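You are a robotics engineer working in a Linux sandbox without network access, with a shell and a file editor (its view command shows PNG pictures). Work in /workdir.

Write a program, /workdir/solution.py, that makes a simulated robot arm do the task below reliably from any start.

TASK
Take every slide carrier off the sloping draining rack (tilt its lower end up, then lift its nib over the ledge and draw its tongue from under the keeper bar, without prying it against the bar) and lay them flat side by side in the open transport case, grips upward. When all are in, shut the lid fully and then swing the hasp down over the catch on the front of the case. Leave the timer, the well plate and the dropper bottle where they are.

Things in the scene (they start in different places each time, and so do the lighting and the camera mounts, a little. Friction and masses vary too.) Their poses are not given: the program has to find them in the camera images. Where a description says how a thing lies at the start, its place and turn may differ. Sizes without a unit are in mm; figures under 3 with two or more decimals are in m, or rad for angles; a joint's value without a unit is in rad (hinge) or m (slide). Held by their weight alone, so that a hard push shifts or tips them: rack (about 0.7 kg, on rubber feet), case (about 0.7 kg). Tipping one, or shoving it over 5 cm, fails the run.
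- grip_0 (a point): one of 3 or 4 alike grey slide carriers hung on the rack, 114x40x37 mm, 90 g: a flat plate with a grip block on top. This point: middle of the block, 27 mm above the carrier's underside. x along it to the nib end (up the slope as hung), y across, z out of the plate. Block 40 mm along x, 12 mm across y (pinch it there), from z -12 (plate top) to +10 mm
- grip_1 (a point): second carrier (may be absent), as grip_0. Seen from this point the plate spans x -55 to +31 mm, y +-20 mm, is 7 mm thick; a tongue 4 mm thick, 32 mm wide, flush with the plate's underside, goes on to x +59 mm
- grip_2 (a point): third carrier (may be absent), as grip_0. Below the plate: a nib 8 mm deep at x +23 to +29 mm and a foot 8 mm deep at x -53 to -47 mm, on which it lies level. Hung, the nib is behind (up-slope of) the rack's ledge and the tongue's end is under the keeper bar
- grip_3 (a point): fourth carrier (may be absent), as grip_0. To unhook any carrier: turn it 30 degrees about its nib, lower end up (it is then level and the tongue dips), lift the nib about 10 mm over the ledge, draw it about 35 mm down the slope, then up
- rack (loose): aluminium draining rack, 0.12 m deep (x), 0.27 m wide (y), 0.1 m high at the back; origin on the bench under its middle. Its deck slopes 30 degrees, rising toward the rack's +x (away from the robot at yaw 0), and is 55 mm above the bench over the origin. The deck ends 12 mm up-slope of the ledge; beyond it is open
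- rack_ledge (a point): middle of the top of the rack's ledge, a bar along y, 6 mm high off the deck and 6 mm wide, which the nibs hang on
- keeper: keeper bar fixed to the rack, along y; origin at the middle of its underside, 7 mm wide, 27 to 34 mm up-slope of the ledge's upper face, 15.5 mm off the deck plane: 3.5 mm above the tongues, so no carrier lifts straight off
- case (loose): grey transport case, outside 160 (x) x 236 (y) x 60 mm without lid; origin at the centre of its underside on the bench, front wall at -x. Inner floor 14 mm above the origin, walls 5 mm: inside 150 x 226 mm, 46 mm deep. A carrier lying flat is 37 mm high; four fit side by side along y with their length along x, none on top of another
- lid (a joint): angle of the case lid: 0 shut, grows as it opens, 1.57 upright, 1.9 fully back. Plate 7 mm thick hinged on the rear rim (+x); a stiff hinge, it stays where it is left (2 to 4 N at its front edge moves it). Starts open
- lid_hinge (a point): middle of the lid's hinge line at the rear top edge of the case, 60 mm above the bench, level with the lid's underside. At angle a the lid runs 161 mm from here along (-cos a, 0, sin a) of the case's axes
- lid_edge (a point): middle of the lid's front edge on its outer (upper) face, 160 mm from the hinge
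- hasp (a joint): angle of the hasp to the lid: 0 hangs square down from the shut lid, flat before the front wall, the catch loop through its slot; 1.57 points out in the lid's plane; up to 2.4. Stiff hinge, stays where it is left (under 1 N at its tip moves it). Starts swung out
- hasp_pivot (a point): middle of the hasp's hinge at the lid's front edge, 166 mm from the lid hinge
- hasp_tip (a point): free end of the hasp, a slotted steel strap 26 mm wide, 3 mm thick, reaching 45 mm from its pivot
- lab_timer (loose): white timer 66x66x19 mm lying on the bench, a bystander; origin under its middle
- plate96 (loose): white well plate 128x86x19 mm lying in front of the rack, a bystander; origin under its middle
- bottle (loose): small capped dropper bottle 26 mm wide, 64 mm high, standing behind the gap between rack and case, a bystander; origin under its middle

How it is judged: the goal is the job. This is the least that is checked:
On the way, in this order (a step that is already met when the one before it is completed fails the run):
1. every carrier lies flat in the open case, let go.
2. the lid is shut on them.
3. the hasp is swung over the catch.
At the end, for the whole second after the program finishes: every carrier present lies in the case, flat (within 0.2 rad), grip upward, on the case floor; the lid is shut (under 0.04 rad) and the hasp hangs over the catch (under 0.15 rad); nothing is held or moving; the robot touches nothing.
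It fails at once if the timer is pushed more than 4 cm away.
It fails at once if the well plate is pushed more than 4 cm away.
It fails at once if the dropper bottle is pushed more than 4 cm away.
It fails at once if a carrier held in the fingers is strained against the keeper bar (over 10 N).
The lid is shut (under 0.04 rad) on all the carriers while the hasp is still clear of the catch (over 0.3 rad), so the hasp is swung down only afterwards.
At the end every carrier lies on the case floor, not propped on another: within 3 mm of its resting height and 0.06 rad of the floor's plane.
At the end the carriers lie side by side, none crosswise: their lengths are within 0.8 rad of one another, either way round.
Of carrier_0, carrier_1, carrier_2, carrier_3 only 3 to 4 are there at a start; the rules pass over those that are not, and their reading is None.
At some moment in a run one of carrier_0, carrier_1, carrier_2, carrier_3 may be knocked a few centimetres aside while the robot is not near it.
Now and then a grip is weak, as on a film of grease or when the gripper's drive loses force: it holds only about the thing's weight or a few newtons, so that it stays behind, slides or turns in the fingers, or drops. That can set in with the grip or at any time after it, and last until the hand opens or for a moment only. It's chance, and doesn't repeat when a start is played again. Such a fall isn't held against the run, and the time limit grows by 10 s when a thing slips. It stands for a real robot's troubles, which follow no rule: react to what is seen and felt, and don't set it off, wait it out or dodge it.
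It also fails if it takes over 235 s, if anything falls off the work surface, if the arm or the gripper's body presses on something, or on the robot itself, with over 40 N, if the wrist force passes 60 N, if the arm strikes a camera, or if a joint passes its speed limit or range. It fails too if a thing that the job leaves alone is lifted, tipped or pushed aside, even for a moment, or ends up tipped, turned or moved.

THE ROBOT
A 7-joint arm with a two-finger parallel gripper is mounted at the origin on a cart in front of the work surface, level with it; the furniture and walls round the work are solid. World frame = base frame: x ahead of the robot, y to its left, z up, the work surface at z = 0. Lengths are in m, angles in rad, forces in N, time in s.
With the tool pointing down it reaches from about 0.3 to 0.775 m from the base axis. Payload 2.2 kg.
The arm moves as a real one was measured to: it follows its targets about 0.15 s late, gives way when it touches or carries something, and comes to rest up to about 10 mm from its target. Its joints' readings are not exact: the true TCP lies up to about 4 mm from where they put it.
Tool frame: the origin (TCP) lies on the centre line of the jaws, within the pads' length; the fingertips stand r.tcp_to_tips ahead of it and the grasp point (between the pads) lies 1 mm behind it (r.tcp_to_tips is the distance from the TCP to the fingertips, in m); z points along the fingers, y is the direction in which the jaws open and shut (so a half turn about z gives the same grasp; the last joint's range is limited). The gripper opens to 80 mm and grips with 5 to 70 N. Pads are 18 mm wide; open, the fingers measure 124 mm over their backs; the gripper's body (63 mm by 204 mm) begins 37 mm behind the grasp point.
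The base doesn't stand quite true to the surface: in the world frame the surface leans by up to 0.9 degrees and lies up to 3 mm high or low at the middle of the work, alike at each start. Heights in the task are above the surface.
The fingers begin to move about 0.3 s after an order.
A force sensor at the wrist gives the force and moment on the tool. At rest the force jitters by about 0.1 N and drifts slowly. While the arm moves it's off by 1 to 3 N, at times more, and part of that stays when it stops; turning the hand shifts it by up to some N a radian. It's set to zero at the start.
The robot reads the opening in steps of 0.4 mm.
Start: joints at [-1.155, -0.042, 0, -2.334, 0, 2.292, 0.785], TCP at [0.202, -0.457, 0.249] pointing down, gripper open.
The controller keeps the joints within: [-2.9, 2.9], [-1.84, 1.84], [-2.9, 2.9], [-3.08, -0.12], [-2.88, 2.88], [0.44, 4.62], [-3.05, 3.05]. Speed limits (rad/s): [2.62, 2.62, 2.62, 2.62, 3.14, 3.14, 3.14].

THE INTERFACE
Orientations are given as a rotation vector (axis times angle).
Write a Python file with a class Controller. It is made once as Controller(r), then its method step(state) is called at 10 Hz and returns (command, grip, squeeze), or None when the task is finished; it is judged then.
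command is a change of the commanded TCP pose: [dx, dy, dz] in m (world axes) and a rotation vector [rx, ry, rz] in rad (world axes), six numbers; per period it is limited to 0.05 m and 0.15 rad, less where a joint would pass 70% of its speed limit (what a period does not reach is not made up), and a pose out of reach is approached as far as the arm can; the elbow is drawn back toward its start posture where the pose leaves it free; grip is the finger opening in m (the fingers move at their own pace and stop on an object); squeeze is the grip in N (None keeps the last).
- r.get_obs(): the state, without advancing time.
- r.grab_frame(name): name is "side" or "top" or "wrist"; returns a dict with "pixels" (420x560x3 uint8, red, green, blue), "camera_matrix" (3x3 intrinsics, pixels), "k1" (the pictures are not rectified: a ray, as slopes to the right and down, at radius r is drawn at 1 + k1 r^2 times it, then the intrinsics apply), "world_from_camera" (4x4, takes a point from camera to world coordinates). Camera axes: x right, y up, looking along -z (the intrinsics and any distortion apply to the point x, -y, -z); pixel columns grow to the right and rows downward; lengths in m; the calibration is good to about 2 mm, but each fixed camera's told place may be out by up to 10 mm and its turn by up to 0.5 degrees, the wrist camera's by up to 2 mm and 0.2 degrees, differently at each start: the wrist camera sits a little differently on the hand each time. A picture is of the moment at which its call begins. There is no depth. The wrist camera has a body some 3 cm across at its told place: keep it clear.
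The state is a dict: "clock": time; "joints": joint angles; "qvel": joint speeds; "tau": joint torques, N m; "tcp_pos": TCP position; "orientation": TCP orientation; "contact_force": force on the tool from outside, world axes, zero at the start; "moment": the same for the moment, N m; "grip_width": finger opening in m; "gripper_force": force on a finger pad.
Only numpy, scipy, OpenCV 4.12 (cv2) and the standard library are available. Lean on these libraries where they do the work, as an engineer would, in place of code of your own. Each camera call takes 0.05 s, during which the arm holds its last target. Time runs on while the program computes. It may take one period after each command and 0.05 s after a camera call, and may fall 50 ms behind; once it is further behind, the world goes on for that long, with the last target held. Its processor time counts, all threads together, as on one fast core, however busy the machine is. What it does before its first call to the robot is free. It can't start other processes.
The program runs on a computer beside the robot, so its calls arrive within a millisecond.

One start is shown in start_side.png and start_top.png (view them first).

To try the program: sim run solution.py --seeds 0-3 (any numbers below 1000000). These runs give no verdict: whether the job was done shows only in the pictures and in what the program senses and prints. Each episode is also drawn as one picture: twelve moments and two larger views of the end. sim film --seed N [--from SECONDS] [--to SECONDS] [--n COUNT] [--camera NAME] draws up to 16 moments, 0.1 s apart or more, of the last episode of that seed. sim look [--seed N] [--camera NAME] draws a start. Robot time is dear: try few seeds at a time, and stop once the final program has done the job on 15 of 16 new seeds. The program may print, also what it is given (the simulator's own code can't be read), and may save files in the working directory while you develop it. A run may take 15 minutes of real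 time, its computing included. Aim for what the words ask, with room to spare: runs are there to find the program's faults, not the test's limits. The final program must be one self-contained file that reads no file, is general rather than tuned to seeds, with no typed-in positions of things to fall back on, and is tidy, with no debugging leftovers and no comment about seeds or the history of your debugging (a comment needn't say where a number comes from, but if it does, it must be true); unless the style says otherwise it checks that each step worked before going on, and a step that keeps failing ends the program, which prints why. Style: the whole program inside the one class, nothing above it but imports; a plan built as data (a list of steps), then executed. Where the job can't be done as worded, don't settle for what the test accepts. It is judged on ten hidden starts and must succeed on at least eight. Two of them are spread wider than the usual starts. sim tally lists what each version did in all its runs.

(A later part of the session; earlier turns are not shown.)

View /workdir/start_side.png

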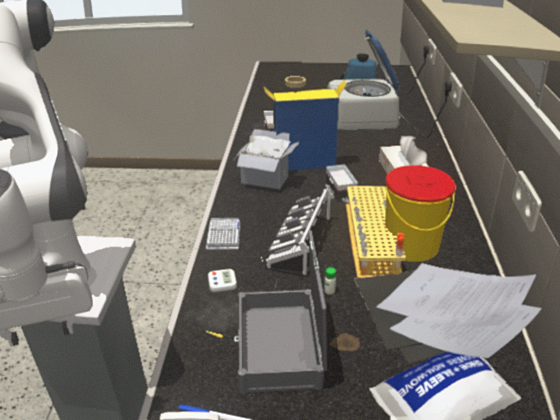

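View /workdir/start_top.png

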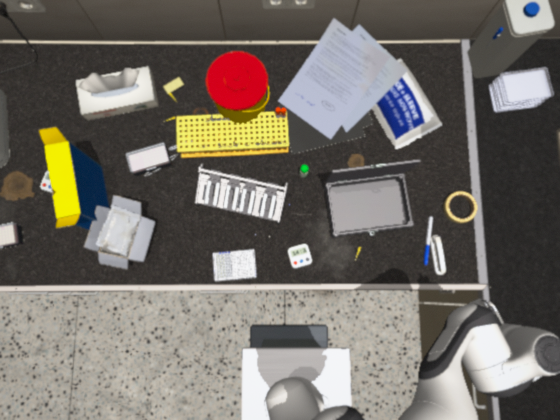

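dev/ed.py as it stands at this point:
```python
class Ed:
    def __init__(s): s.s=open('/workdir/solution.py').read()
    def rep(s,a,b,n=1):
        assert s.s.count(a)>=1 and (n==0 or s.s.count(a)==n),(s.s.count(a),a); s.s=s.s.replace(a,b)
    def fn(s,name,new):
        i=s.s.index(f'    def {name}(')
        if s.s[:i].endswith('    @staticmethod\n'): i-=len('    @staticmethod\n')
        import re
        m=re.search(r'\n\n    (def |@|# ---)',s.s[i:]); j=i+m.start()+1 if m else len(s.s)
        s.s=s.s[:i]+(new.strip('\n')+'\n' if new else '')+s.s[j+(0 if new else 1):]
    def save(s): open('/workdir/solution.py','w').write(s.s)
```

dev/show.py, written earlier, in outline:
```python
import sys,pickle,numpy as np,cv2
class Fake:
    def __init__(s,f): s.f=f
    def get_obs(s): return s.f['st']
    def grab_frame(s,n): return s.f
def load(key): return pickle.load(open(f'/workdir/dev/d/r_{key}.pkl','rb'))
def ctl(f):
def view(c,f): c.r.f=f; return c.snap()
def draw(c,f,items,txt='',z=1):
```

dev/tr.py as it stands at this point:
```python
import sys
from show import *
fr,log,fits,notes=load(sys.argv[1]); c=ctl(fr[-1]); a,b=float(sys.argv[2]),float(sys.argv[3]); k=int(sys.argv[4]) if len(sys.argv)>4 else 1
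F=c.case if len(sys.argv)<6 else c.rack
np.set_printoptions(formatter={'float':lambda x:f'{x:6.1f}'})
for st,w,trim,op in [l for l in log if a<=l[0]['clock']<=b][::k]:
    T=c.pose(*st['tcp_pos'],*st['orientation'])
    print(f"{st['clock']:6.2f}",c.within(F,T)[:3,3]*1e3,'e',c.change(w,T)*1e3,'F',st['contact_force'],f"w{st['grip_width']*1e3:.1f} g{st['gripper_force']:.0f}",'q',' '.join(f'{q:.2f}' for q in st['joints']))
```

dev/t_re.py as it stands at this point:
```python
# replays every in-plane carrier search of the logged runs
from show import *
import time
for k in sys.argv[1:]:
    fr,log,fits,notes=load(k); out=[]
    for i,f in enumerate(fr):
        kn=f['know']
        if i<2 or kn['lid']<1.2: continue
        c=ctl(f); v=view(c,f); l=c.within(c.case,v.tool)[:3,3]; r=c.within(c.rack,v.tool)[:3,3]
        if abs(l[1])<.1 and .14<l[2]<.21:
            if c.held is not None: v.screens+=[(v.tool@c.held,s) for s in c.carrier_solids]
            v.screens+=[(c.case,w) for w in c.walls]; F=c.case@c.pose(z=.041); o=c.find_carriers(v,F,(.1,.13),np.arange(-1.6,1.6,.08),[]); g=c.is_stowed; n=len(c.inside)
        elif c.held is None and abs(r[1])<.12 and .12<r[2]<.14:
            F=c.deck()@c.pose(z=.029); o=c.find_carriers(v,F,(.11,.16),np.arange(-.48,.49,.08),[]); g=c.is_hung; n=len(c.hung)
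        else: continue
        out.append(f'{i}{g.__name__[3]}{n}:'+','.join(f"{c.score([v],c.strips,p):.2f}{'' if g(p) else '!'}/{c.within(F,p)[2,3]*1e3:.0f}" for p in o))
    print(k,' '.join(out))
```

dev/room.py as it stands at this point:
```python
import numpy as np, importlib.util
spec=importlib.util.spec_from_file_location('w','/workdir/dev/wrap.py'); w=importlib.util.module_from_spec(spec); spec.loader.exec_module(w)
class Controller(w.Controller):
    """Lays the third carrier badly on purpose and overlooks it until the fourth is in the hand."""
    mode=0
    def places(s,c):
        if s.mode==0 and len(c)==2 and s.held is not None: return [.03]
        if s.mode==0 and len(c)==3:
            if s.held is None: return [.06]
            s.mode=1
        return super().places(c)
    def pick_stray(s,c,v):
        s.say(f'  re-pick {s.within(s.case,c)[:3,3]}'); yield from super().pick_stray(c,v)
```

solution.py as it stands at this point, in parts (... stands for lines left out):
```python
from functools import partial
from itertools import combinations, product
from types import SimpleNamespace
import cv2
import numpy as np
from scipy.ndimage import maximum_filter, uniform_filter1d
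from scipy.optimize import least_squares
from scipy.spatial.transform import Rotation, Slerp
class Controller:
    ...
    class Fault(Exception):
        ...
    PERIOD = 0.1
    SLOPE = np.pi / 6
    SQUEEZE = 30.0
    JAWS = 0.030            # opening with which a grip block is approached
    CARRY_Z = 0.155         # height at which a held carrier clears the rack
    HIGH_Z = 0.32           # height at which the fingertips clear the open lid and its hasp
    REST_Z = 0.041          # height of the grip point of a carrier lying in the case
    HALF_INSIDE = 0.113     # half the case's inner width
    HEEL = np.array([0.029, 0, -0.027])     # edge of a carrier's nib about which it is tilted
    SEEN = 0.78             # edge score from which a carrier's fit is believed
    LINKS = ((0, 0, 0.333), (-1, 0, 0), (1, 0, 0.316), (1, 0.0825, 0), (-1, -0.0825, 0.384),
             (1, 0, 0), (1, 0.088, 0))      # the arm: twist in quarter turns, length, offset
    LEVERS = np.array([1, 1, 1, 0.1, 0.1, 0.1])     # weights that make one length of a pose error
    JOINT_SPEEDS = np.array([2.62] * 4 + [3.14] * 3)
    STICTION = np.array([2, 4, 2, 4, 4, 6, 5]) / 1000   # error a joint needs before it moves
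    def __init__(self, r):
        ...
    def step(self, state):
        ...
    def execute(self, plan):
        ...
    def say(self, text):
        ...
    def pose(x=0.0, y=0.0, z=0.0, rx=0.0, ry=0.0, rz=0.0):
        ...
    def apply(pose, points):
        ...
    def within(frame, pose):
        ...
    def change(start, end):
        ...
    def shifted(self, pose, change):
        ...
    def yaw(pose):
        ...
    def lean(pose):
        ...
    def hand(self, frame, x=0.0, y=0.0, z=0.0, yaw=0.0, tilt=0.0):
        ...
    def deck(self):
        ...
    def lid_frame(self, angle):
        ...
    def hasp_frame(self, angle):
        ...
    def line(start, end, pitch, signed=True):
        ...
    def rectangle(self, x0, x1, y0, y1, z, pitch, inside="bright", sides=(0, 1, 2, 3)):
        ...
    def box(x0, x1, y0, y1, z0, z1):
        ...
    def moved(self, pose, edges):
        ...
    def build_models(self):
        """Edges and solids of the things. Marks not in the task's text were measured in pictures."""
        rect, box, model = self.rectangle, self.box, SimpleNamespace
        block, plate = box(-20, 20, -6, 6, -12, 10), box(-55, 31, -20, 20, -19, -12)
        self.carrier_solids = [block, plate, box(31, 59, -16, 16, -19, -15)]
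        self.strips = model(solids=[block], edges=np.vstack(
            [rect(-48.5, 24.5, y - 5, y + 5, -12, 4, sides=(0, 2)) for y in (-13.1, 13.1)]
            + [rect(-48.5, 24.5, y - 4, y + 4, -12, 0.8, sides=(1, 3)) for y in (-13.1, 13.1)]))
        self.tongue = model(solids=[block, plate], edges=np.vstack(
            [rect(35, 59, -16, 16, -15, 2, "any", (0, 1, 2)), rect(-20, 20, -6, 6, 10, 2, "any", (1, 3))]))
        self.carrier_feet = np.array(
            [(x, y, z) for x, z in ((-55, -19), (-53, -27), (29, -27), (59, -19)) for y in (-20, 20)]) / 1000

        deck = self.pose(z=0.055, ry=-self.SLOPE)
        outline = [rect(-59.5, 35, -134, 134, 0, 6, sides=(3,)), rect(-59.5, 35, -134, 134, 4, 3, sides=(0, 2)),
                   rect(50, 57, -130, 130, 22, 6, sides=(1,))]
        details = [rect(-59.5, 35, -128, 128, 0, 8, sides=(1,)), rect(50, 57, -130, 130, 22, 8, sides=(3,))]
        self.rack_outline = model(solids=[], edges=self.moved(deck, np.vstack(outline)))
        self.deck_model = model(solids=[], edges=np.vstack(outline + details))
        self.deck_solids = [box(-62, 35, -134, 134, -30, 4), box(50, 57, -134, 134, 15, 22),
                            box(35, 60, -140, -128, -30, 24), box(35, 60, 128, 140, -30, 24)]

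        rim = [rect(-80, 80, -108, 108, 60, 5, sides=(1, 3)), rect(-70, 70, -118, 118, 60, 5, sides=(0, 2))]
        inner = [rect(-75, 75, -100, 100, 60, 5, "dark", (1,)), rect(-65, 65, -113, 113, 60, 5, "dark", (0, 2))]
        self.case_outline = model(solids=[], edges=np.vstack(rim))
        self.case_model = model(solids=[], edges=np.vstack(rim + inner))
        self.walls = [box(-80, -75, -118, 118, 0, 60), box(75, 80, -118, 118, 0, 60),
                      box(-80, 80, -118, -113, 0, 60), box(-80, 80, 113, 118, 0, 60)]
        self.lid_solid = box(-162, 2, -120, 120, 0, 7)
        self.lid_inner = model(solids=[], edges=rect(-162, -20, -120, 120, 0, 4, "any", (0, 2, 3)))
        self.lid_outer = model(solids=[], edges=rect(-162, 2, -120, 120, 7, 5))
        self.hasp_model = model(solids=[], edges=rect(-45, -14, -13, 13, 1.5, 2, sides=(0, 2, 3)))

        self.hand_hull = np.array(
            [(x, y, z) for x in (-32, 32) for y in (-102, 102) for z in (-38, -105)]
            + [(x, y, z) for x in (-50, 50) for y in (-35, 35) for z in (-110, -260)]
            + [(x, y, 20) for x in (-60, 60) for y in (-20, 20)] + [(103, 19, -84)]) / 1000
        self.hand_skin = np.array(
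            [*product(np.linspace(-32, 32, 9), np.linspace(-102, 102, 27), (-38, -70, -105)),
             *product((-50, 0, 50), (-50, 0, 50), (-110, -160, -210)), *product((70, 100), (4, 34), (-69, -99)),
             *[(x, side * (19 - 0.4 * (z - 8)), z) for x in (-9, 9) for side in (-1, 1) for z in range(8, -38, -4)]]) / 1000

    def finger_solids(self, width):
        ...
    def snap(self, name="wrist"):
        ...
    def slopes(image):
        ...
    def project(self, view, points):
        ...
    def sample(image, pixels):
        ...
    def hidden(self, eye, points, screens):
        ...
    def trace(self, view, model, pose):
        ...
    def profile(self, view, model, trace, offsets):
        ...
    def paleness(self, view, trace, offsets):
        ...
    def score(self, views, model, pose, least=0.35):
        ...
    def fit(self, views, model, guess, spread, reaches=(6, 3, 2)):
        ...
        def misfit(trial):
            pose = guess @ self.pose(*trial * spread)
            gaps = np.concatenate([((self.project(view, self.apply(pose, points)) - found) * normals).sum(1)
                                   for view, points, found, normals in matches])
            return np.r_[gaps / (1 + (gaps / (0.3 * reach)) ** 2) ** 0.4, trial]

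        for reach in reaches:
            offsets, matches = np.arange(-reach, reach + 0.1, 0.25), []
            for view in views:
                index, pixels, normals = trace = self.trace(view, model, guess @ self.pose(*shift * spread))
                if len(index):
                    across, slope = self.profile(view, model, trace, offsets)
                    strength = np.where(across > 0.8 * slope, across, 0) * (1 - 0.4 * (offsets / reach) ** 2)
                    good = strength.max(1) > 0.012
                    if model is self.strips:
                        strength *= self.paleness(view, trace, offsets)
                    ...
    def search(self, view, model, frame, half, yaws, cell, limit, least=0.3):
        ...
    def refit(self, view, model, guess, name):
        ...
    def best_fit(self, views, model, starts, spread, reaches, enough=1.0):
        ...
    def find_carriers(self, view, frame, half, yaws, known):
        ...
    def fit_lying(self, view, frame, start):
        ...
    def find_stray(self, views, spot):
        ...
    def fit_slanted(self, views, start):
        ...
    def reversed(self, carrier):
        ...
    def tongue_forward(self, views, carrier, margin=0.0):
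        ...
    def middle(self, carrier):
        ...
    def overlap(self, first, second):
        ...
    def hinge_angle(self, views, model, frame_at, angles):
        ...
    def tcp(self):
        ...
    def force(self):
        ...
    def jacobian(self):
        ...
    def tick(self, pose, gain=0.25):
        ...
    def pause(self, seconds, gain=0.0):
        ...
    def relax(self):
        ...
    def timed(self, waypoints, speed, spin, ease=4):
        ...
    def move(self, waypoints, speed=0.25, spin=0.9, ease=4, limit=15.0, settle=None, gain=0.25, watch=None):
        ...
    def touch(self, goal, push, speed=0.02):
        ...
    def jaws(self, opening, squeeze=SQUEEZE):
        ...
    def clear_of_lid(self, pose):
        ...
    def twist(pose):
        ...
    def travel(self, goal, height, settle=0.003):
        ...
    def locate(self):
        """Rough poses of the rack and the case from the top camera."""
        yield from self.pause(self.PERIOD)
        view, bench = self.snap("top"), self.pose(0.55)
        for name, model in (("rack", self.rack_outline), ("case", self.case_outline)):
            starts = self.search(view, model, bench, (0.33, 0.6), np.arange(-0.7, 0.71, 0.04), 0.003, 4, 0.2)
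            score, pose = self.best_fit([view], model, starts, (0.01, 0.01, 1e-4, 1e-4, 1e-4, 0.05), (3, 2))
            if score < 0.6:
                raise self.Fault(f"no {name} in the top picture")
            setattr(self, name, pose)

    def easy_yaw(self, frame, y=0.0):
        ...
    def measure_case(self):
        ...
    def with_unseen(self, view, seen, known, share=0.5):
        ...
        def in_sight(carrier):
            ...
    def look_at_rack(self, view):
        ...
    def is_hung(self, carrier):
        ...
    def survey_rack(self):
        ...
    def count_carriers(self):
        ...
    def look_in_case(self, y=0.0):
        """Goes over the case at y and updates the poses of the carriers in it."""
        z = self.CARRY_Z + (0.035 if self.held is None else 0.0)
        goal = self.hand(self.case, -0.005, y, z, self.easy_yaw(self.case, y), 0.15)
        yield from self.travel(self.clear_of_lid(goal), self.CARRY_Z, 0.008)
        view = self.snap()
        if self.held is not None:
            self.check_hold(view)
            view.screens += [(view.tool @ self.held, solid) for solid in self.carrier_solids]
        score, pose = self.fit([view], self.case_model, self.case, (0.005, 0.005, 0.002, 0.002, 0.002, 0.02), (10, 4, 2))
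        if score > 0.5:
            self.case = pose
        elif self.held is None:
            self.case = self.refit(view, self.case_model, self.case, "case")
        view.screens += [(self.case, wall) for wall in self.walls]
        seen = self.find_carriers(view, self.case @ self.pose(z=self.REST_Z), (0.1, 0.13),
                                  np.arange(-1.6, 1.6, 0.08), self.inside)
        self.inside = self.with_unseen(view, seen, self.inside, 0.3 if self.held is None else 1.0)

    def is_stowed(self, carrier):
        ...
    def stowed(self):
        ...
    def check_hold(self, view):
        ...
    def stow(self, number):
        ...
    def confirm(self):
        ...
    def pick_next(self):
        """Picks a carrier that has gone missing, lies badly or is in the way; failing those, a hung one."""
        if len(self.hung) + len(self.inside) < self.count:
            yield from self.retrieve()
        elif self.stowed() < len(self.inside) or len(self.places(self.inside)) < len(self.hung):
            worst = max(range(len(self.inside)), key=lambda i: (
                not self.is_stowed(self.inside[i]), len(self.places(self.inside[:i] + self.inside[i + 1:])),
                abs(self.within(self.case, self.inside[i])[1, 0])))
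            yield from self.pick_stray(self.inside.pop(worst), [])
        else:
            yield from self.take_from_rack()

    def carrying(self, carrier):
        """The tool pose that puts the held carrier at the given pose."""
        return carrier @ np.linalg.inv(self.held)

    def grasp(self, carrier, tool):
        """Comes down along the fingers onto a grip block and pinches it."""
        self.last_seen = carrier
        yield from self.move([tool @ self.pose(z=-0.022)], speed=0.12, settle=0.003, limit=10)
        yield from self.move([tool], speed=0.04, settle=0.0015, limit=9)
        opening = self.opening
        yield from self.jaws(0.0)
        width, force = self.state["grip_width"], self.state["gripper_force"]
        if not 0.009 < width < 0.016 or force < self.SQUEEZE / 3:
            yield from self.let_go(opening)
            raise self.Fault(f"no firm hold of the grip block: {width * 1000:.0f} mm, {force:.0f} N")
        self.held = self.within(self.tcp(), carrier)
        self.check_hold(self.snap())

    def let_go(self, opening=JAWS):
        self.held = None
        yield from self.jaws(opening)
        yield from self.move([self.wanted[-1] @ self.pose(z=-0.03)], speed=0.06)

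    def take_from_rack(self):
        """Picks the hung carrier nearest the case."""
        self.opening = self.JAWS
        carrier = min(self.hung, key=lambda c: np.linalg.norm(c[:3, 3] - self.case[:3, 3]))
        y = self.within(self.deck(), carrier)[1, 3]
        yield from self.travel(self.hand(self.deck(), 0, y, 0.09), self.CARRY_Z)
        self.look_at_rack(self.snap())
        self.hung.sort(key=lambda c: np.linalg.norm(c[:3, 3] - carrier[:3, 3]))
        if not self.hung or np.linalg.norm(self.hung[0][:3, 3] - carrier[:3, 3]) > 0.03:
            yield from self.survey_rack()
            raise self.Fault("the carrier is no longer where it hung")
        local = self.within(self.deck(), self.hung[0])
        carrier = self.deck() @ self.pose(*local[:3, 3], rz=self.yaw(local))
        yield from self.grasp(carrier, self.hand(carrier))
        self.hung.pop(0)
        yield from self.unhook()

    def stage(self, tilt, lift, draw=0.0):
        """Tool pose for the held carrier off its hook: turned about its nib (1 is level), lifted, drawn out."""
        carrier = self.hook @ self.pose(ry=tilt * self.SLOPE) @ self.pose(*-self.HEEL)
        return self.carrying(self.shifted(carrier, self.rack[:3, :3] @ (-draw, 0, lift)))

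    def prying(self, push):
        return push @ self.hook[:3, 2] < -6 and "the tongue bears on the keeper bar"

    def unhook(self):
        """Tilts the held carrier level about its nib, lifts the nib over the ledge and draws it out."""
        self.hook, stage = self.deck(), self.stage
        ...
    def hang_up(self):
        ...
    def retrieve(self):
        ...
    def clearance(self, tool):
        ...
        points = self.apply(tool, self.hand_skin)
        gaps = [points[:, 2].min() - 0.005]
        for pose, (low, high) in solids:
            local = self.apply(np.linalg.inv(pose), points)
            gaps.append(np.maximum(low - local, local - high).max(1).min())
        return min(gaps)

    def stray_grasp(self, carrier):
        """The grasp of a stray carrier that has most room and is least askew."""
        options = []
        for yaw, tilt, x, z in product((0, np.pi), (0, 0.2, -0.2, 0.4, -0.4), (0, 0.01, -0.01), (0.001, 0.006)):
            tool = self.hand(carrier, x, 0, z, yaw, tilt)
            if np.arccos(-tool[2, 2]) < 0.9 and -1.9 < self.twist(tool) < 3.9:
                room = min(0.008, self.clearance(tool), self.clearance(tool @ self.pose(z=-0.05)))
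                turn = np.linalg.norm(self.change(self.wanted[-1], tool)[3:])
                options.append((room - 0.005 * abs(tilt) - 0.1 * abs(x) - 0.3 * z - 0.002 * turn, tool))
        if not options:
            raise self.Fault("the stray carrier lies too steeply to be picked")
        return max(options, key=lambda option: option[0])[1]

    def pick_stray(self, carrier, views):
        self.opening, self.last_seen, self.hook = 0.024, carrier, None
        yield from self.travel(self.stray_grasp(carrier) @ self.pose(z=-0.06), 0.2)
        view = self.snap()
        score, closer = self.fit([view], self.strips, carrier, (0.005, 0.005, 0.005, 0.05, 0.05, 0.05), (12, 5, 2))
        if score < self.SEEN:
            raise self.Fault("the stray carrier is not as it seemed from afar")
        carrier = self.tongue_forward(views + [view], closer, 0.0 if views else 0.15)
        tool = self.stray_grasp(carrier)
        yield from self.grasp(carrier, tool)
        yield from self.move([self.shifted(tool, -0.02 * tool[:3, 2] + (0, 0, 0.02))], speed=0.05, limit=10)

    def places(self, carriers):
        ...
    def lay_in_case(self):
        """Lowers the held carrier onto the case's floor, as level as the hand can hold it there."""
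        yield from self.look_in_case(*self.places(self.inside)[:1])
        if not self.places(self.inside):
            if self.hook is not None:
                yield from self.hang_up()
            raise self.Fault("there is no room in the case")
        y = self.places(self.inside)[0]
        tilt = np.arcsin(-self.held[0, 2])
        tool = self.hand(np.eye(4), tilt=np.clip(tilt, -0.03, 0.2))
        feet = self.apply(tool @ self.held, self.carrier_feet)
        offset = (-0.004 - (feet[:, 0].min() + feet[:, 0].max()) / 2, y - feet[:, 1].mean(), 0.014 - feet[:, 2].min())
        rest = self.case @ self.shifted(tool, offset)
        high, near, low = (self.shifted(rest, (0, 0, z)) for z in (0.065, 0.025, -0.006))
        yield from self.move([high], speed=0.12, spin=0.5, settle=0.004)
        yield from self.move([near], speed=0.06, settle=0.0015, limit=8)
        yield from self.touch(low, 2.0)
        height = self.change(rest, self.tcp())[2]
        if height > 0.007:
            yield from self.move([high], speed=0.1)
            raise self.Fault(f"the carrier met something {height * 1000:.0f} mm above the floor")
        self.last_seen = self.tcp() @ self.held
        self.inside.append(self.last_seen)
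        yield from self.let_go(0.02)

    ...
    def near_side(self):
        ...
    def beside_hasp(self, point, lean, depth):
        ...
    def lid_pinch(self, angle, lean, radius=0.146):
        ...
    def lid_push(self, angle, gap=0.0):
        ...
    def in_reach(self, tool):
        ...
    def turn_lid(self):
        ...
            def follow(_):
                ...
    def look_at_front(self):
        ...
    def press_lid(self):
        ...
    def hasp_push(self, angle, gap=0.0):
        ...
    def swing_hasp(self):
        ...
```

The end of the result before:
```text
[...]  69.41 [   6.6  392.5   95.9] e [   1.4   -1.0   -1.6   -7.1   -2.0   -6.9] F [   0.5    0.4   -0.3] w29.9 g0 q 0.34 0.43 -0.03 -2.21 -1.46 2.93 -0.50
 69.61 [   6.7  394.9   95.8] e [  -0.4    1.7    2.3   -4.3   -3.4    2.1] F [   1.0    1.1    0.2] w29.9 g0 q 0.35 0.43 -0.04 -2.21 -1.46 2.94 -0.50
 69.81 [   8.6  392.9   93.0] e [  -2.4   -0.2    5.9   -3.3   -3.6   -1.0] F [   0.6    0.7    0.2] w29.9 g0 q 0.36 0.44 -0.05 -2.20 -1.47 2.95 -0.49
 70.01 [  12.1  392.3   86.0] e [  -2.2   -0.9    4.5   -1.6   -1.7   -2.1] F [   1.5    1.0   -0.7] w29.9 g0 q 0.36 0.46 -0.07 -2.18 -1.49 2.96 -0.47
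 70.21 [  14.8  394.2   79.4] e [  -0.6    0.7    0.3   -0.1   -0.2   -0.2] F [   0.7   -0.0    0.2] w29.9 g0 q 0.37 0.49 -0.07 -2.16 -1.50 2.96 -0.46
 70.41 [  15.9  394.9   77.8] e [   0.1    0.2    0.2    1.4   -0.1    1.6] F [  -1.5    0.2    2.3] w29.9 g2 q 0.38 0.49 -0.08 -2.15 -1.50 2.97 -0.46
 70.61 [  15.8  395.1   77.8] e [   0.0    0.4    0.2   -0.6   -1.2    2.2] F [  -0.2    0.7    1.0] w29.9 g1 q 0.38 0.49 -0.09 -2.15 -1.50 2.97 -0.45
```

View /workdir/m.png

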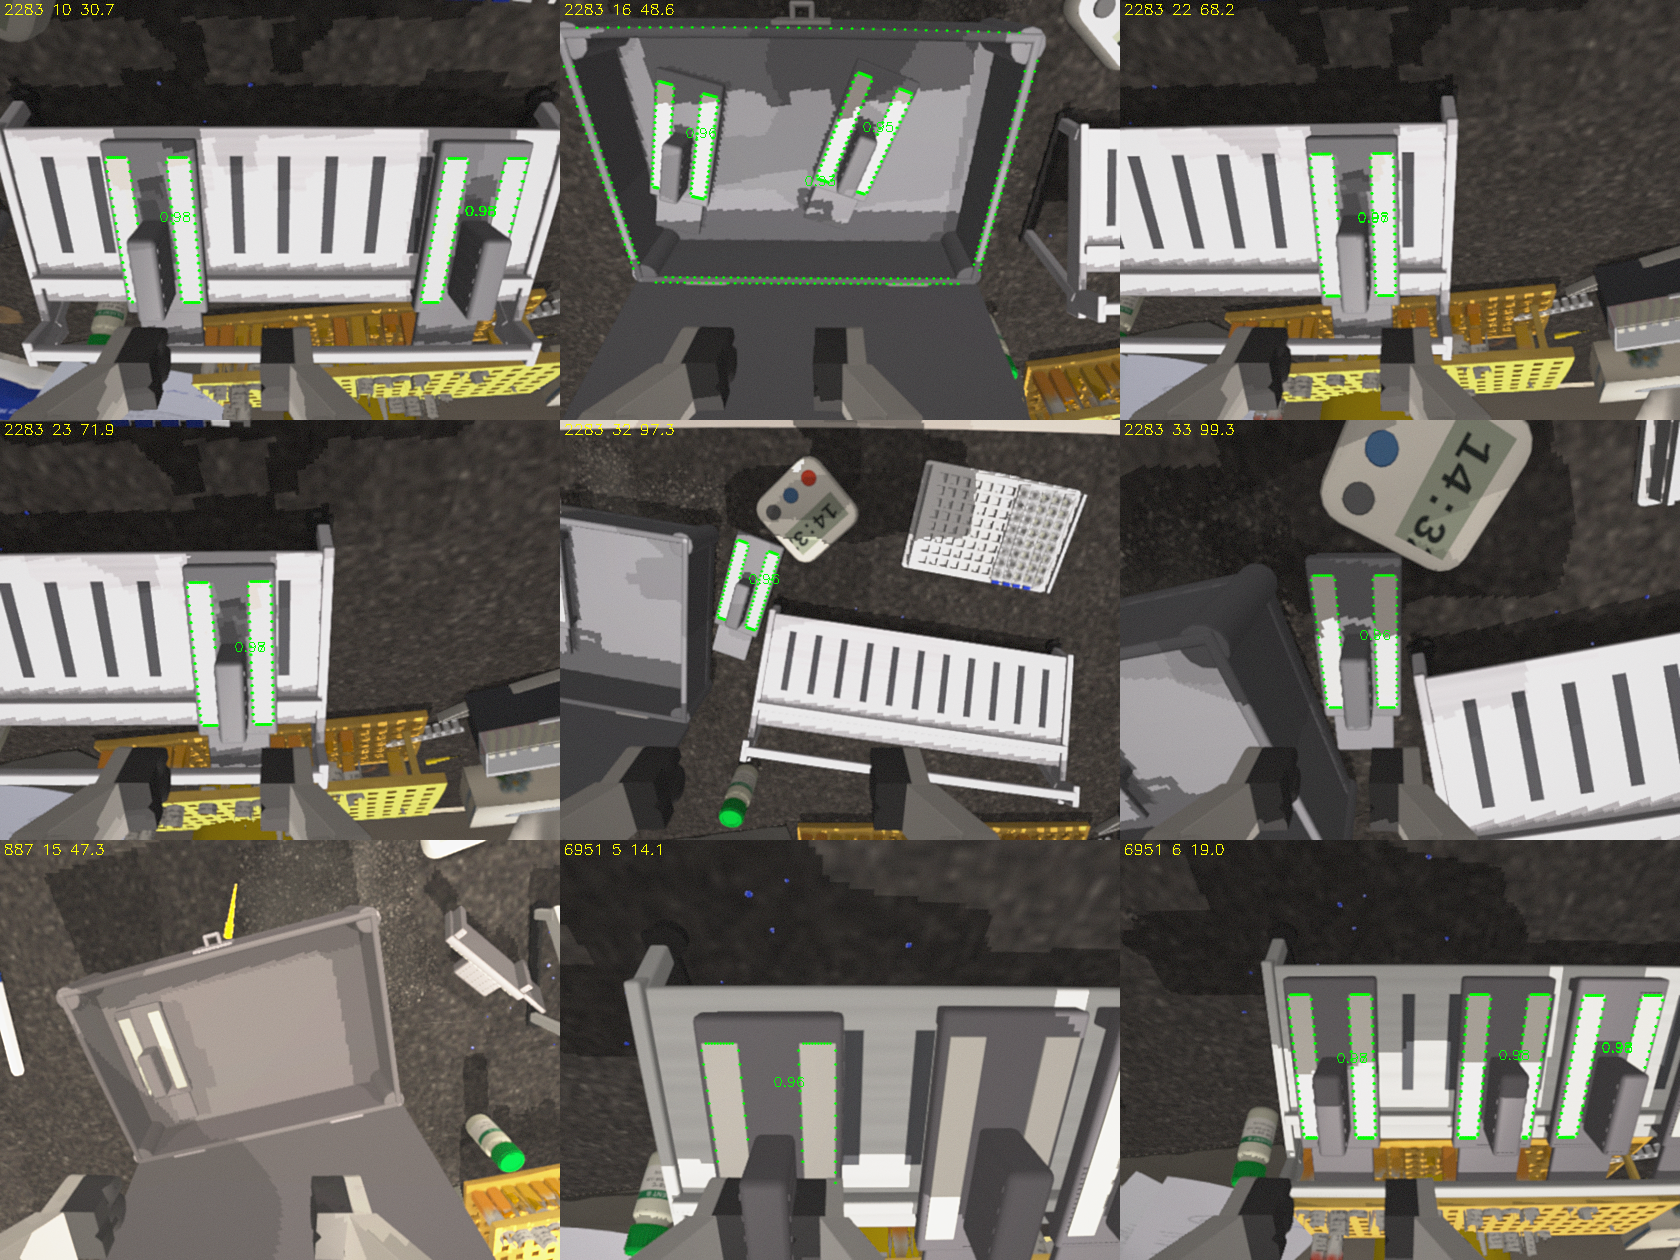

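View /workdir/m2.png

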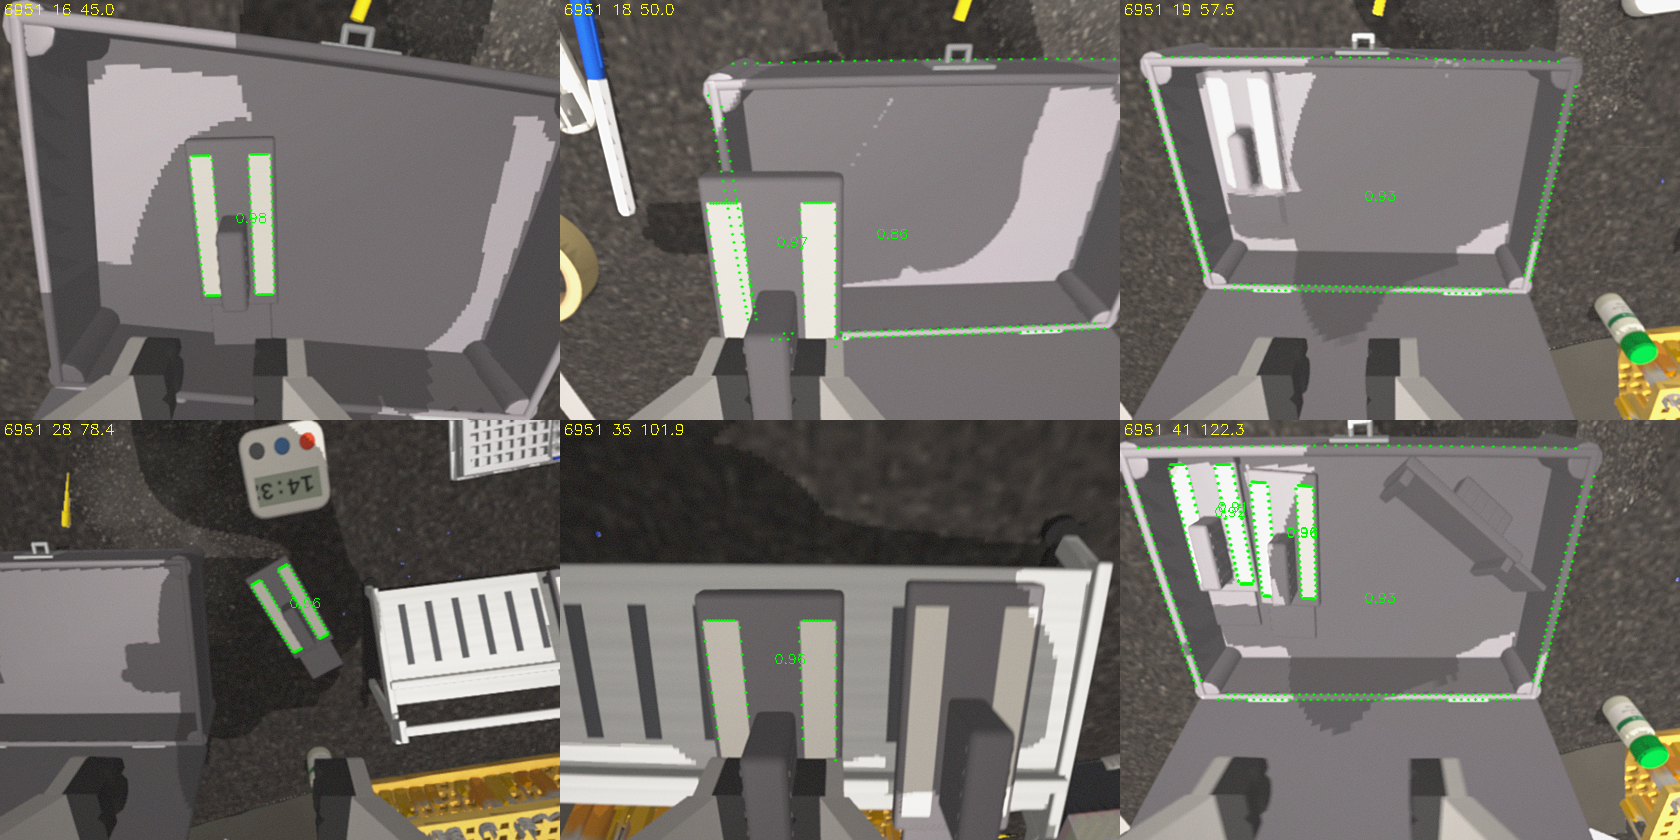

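```bash
cd /workdir/dev; python3 - <<'E'
from ed import Ed
e=Ed()
e.rep('''                    good = strength.max(1) > 0.012
                    if model is self.strips:
                        strength *= self.paleness(view, trace, offsets)
''','''                    good = strength.max(1) > 0.012
                    strength *= self.paleness(view, trace, offsets)
''')
e.rep('''        score, pose = self.fit([view], self.case_model, self.case, (0.005, 0.005, 0.002, 0.002, 0.002, 0.02), (10, 4, 2))
        if score > 0.5:
            self.case = pose
        elif self.held is None:
''','''        score, pose = self.fit([view], self.case_model, self.case, (0.002, 0.002, 0.001, 0.001, 0.001, 0.01), (4, 2))
        if score > 0.7:
            self.case = pose
        elif self.held is None:
''')
e.fn('grasp','''
    def grasp(self, carrier, tool):
        """Comes down along the fingers onto a grip block and pinches it."""
        self.last_seen, opening = carrier, self.opening
        yield from self.move([tool @ self.pose(z=-0.022)], speed=0.1, settle=0.002, limit=10)
        if (yield from self.touch(tool, 3.5, 0.03)):
            short = -self.within(tool, self.tcp())[2, 3]
            if short > 0.006:
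                raise self.Fault(f"the hand met something {short * 1000:.0f} mm short of the grip block")
            tool = tool @ self.pose(z=-short - 0.002)
        yield from self.move([tool], speed=0.03, ease=2, settle=0.0015, limit=9)
        yield from self.jaws(0.0)
        hold = self.within(self.tcp(), carrier)
        forward = np.sign(hold[0, 0])
        self.held = self.pose(hold[0, 3], 0, hold[2, 3], ry=np.arctan2(-hold[2, 0] * forward, abs(hold[0, 0])))
        self.held = self.held @ np.diag([forward, -forward, -1, 1])
        try:
            self.check_hold(self.snap())
            yield from self.pause(0.3)
            if self.state["grip_width"] > 0.016 or self.state["gripper_force"] < self.SQUEEZE / 3:
                raise self.Fault("the grip is not firm")
        except self.Fault:
            yield from self.let_go(opening)
            raise
''')
e.rep('''        hold = self.within(self.tcp(), carrier)
        forward = np.sign(hold[0, 0])
        self.held = self.pose(hold[0, 3], 0, hold[2, 3], ry=np.arctan2(-hold[2, 0] * forward, abs(hold[0, 0])))
        self.held = self.held @ np.diag([forward, -forward, -1, 1])
''','''        self.held = self.squared(self.within(self.tcp(), carrier))
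''')
e.rep('''    def let_go(''','''    def squared(self, hold):
        """A carrier's pose in the tool frame once the pads have centred its block and turned it square."""
        way = np.sign(hold[0, 0])
        pitch = np.arctan2(-way * hold[2, 0], way * hold[0, 0])
        return self.pose(hold[0, 3], 0, hold[2, 3], ry=pitch) @ np.diag([way, -way, -1, 1])

    def let_go(''')
e.fn('take_from_rack','''
    def take_from_rack(self):
        """Picks the hung carrier nearest the case, looking at it afresh from just above."""
        self.opening = self.JAWS
        aim = min(self.hung, key=lambda c: np.linalg.norm(c[:3, 3] - self.case[:3, 3]))
        for _ in range(2):
            y = self.within(self.deck(), aim)[1, 3]
            yield from self.travel(self.hand(self.deck(), 0, y, 0.09), self.CARRY_Z)
            view = self.snap()
            self.look_at_rack(view)
            self.hung.sort(key=lambda c: np.linalg.norm(c[:3, 3] - aim[:3, 3]))
            aim = self.hung[0] if self.hung else aim
            local = self.within(self.deck(), aim)
            if self.hung and abs(local[1, 3] - y) < 0.02 and self.score([view], self.strips, aim) > self.SEEN:
                break
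        else:
            yield from self.survey_rack()
            raise self.Fault("the carrier is no longer where it hung")
        carrier = self.deck() @ self.pose(*local[:3, 3], rz=self.yaw(local))
        yield from self.grasp(carrier, self.hand(carrier, z=0.002))
        self.hung.pop(0)
        yield from self.unhook()
''')
e.fn('stray_grasp','''
    def stray_grasp(self, carrier):
        """The grasp of a stray carrier that has room and is least askew."""
        options = []
        for yaw, tilt, roll, x, z in product((0, np.pi), (0, 0.2, -0.2, 0.4, -0.4), (0, 0.2, -0.2),
                                             (0, 0.011, -0.011), (0.002, 0.008)):
            tool = self.hand(carrier @ self.pose(rx=roll), x, 0, z, yaw, tilt)
            if np.arccos(-tool[2, 2]) < 0.9 and -1.9 < self.twist(tool) < 3.9:
                turn = np.linalg.norm(self.change(self.wanted[-1], tool)[3:])
                options.append((0.005 * abs(tilt) + 0.015 * abs(roll) + 0.1 * abs(x) + 0.3 * z + 0.002 * turn, tool))
        best, choice = -np.inf, None
        for cost, tool in sorted(options, key=lambda option: option[0]):
            if 0.012 - cost > best:
                room = min(0.006, self.clearance(tool), self.clearance(tool @ self.pose(z=-0.06)))
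                best, choice = max((best, choice), (2 * room - cost, tool), key=lambda option: option[0])
        if choice is None:
            raise self.Fault("the stray carrier lies too steeply to be picked")
        return choice
''')
e.rep("(0.065, 0.025, -0.006))","(0.065, 0.025, -0.01))")
e.save()
E
python3 - <<'E'
import sys; sys.path.insert(0,'/workdir/dev')
from show import *
import time
fr,log,fits,notes=load(2283); c=ctl(fr[33]); P=[x for x in fits if x[0]==[33]][-1][3]
c.wanted=[c.tcp()]*3
print('was',c.clearance(c.wanted[-1]@c.pose(z=.06)),c.change(c.hand(P),c.wanted[-1]@c.pose(z=.06))); t=time.process_time(); T=c.stray_grasp(P); print(c.clearance(T),c.change(c.hand(P),T),time.process_time()-t)
for yaw in (0,np.pi):
    h=np.linalg.inv(c.hand(np.eye(4),.003,0,.002,yaw,.2)); print(abs(c.squared(h)-h).max())
for k,i in ((6951,18),(6951,19),(7234,19),(9057,25)):
    fr=load(k)[0]; c=ctl(fr[i]); v=view(c,fr[i]); sc,p=c.fit([v],c.case_model,c.case,(.002,.002,.001,.001,.001,.01),(4,2)); print(sc,c.change(c.case,p)*1e3)
for k in (7373,7234,6015,9057,783,534,8703,9421,2283,887,6951):
    fr=load(k)[0]; c=ctl(fr[1]); v=view(c,fr[1]); p=c.refit(v,c.case_model,c.case,''); print(k,round(c.score([v],c.case_model,p),2),c.change(fr[-1 if k in(783,) else 10]['know']['case'],p)*1e3)
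E
python3 tr.py 2283 99.8 101.9 2; python3 t_re.py 7373 9057 6951 2283
```

```bash
cd /workdir; rm pics/look_*; for s in $(seq 100 163); do p=$(sim look --seed $s --camera top | awk '{print $2}'); mv $p dev/d/top_$s.png; done; cd dev; cat > t_top2.py <<'E'
from show import *
f0=pickle.load(open('d/p1_36537.pkl','rb'))[0][0]; rows=[]
for i in range(100,164):
    f=dict(f0); f['pixels']=cv2.imread(f'd/top_{i}.png')[:,:,::-1].copy(); c=ctl(f)
    fs=[]; of=c.fit
    def fit(v,m,*a): 
        o=of(v,m,*a); fs.append(o[0]); return o
    c.fit=fit; list(c.locate()); v=c.snap()
    a,sc=c.hinge_angle([v],c.lid_inner,lambda a:c.case@c.lid_frame(a),np.arange(1.1,2.0,.02))
    rows.append([i,*c.rack[:2,3],c.yaw(c.rack),*c.case[:2,3],c.yaw(c.case),a,max(fs[:4]),max(fs[4:]),np.arctan2(c.case[1,3]-.08,c.case[0,3])-c.yaw(c.case),c.rack[1,3]-c.case[1,3]-.252])
rows=np.array(rows); print(rows.min(0)); print(rows.max(0))
for j in range(1,12): o=np.argsort(rows[:,j]); print(j,[(int(rows[k,0]),round(float(rows[k,j]),2)) for k in (*o[:3],*o[-3:])])
E
python3 t_top2.py
```

```text
was -0.0013417221296864457 [-0.002 -0.     0.005 -0.049 -0.133 -0.005]
0.0014098095115970821 [-0.01   0.004  0.008 -0.067 -0.188 -0.002] 0.3699350049999999
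1.1102230246251565e-16
1.2246467991473532e-16
0.5691100954101 [-0.489  0.052  3.326 -0.438 -0.316  9.783]
0.6914469271927325 [ 1.701  2.345  0.215  0.03  -0.042  2.279]
0.8224203866469968 [ 0.093  0.07   0.268  0.006 -0.089  0.827]
0.7423822481767965 [ 0.437  0.108 -0.271 -0.107 -0.003  1.222]
7373 0.93 [-0.027 -0.012  0.123 -1.226  3.045  0.487]
7234 0.92 [0.304 0.652 0.452 0.152 2.641 0.365]
6015 0.96 [ 0.075  0.039  0.021  0.673 -0.896 -0.077]
9057 0.92 [ 0.057  0.252 -0.276 -1.972  2.352  2.037]
783 0.97 [ 0.642  0.037 -0.849 -0.556  0.946 -0.114]
534 0.93 [ 0.097  0.13  -0.118 -1.045 -0.478  0.551]
8703 0.9 [ 0.248 -0.187 -0.399 -1.768  0.755 -1.425]
9421 0.95 [ 0.035 -0.009 -0.005 -0.258  0.165 -0.086]
2283 0.96 [-0.019  0.108 -0.039 -0.641  4.493 -1.814]
887 0.91 [-0.25  -0.016  0.346 -0.54   2.391 -1.18 ]
6951 0.94 [ 0.038 -0.034 -0.014 -0.256 -0.087  0.366]
 99.87 [ -32.1  149.5   73.2] e [  -6.2    0.6   16.0  -37.4  -69.0   -8.8] F [   0.2    0.3    0.6] w23.8 g0 q -0.02 0.27 -0.04 -2.58 -0.15 2.95 -1.91
100.07 [ -26.0  147.4   55.4] e [  -2.1   -1.6    5.6  -29.1  -43.0   -6.5] F [   2.0   -0.1    0.1] w23.8 g0 q -0.07 0.33 0.01 -2.52 -0.10 2.91 -1.97
100.27 [ -22.2  149.3   47.5] e [   1.9   -0.3   -2.2  -14.0  -16.2   -2.0] F [   1.1    1.2    1.0] w23.8 g1 q -0.09 0.37 0.03 -2.48 -0.07 2.88 -2.00
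100.47 [ -20.6  149.7   48.2] e [   3.6   -0.1   -1.6   -5.5   -7.4    0.6] F [   2.3    0.1   -0.1] w23.8 g0 q -0.10 0.37 0.05 -2.47 -0.06 2.86 -2.02
100.67 [ -22.1  149.7   47.6] e [   2.2    0.0   -2.1    0.1    1.3    2.6] F [   2.1    0.7    0.3] w23.8 g0 q -0.11 0.37 0.05 -2.47 -0.04 2.85 -2.04
100.87 [ -22.4  149.9   47.5] e [   1.8    0.3   -1.3    2.4    3.0    0.3] F [   1.9    1.0    0.4] w23.8 g0 q -0.11 0.37 0.05 -2.47 -0.04 2.85 -2.04
101.07 [ -22.4  149.9   47.5] e [   1.7    0.2    3.2    2.5    3.0   -0.2] F [   2.0    0.8    0.9] w23.8 g0 q -0.11 0.37 0.05 -2.47 -0.04 2.85 -2.04
101.27 [ -24.1  149.7   46.3] e [   0.0    0.3    9.4    2.8    6.5    0.1] F [   3.1    2.0    4.6] w23.8 g2 q -0.11 0.37 0.05 -2.47 -0.04 2.85 -2.04
101.47 [ -24.1  149.8   45.5] e [  -0.1    0.4   15.0    3.0    7.5    0.6] F [   2.5    3.1    9.9] w23.8 g4 q -0.11 0.37 0.05 -2.47 -0.04 2.85 -2.04
101.67 [ -24.0  150.8   44.5] e [   0.3    0.9   -1.1    0.8   -0.8    0.9] F [   1.1    2.7    5.8] w23.8 g2 q -0.11 0.37 0.05 -2.47 -0.03 2.85 -2.04
101.87 [ -23.9  150.7   44.6] e [   0.4    0.8   -7.0    2.2   -1.1   -0.3] F [   0.3    3.5    4.7] w23.8 g2 q -0.11 0.37 0.05 -2.47 -0.03 2.85 -2.04
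7373 3h3:0.97/-0,0.98/-1,0.98/-2 7s0: 8s0:0.97/-2 9h2:0.97/-1,0.98/-1 13s0:0.97/-1 14s0:0.97/-1,0.97/-2 15h1:0.98/-0 19s0:0.98/-0,0.96/-1 20s0:0.97/-1,0.96/-2,0.97/-0
9057 3h4:0.97/0,0.98/0,0.98/-0 7s0: 8s0:0.96/-0 9h3:0.97/0,0.97/-1,0.98/0 13s0:0.78/3 14s0:0.95/0,0.96/-0 15h2:0.97/0,0.98/-1 19s0:0.97/-0,0.93!/3 20s0:0.96/-0,0.96/-2,0.98/-1 21h1:0.97/0 25s0:0.97/-1,0.92/-2 26s0:0.95/0,0.96/-1,0.96/-1,0.98/-2
6951 3h4:0.97/1,0.97/1,0.98/1 6h4:0.98/1,0.98/1,0.98/1 10s0:0.97/2 11s1:0.97/2 14s0:0.97/1 15s1:0.98/2 18s0: 19s1:0.81/0 20s0:0.92/0 21s1:0.93/2 22h3:0.97/2,0.97/1,0.98/2 26s1:0.91/0 31s1:0.92/0 32s2:0.96/1,0.93/1 33h2:0.96/2,0.96/2 36h2:0.97/2,0.97/2 40s2:0.97/-0,0.92/0 41s2:0.96/2,0.92/3 50s2:0.97/3,0.92/2 59s2:0.97/3,0.92/3
2283 3h3:0.98/0,0.98/-0 7s0: 8s0:0.96/-1 9s1:0.97/-1 10h2:0.98/-0,0.98/-1 12h2:0.97/-1,0.98/-2 16s1:0.95/-1,0.96/-1 17s2:0.95/-1,0.97/-1 20s1:0.93/3 21s2:0.94/-1,0.96/-1 22h1:0.97/-0 23h1:0.98/-0 27s2:0.95/-1,0.97/-1
```

```text
[100.      0.492   0.117  -0.299   0.454  -0.251  -0.179   1.3     0.938   0.698  -0.754   0.032]
[163.      0.635   0.277   0.224   0.616  -0.123   0.194   1.74    0.977   0.97   -0.224   0.232]
1 [(112, 0.49), (147, 0.51), (121, 0.51), (135, 0.62), (148, 0.62), (145, 0.64)]
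2 [(102, 0.12), (159, 0.12), (135, 0.12), (126, 0.25), (116, 0.26), (118, 0.28)]
3 [(139, -0.3), (156, -0.25), (100, -0.24), (108, 0.2), (134, 0.21), (129, 0.22)]
4 [(134, 0.45), (142, 0.46), (110, 0.47), (102, 0.6), (146, 0.61), (130, 0.62)]
5 [(111, -0.25), (109, -0.24), (107, -0.24), (143, -0.13), (131, -0.13), (140, -0.12)]
6 [(163, -0.18), (145, -0.17), (160, -0.17), (126, 0.18), (111, 0.19), (107, 0.19)]
7 [(130, 1.3), (113, 1.32), (120, 1.34), (138, 1.74), (134, 1.74), (148, 1.74)]
8 [(136, 0.94), (117, 0.94), (159, 0.94), (128, 0.97), (111, 0.98), (106, 0.98)]
9 [(151, 0.7), (111, 0.73), (106, 0.83), (113, 0.97), (115, 0.97), (109, 0.97)]
10 [(111, -0.75), (107, -0.72), (126, -0.67), (140, -0.26), (145, -0.23), (143, -0.22)]
11 [(135, 0.03), (159, 0.04), (131, 0.05), (104, 0.21), (107, 0.22), (118, 0.23)]
```

```bash
cd /workdir/dev; python3 - <<'E'
from show import *
f0=pickle.load(open('d/p1_36537.pkl','rb'))[0][0]; ims=[]
for i in (151,111,106,130,113,135,159,134,139):
    f=dict(f0); f['pixels']=cv2.imread(f'd/top_{i}.png')[:,:,::-1].copy(); c=ctl(f)
    fs=[]; of=c.fit
    def fit(v,m,*a): 
        o=of(v,m,*a); fs.append(round(float(o[0]),2)); return o
    c.fit=fit; list(c.locate()); print(i,fs)
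    im=draw(c,f,[('case_outline',.9,c.case)],z=2)[220:640,320:880]; cv2.putText(im,str(i),(5,20),0,.7,(0,255,255)); ims.append(im)
sheet(ims)
E
```

View /workdir/m.png

```text
151 [0.97, 0.64, 0.62, 0.61, 0.7, 0.68, 0.61, 0.49]
111 [0.98, 0.64, 0.63, 0.64, 0.73, 0.58, 0.63, 0.56]
106 [0.98, 0.98, 0.63, 0.66, 0.83, 0.68, 0.59, 0.43]
130 [0.96, 0.74, 0.71, 0.59, 0.95, 0.68, 0.66, 0.54]
113 [0.95, 0.66, 0.66, 0.66, 0.97, 0.74, 0.66, 0.55]
135 [0.96, 0.71, 0.7, 0.65, 0.96, 0.65, 0.68, 0.57]
159 [0.94, 0.69, 0.71, 0.65, 0.96, 0.74, 0.59, 0.55]
134 [0.97, 0.64, 0.75, 0.7, 0.94, 0.79, 0.71, 0.57]
139 [0.97, 0.7, 0.68, 0.62, 0.94, 0.72, 0.74, 0.56]
```

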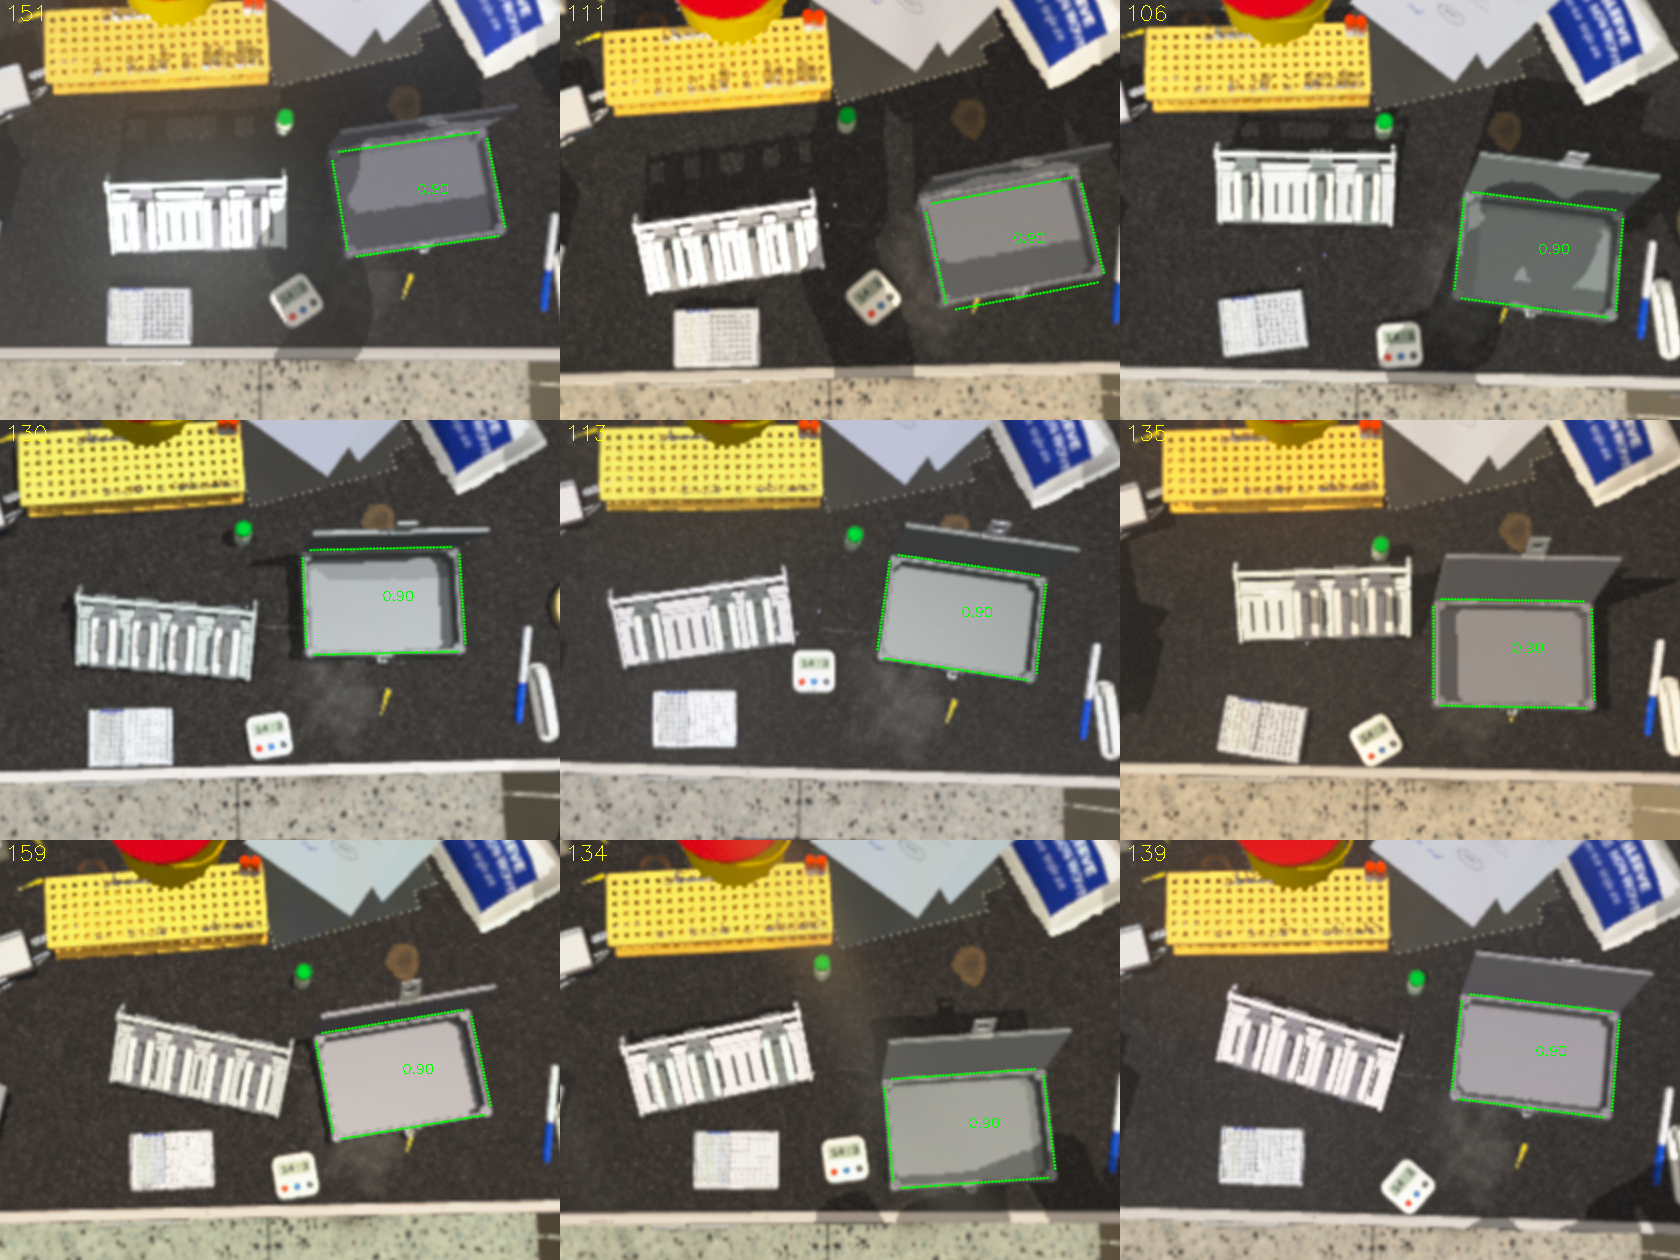

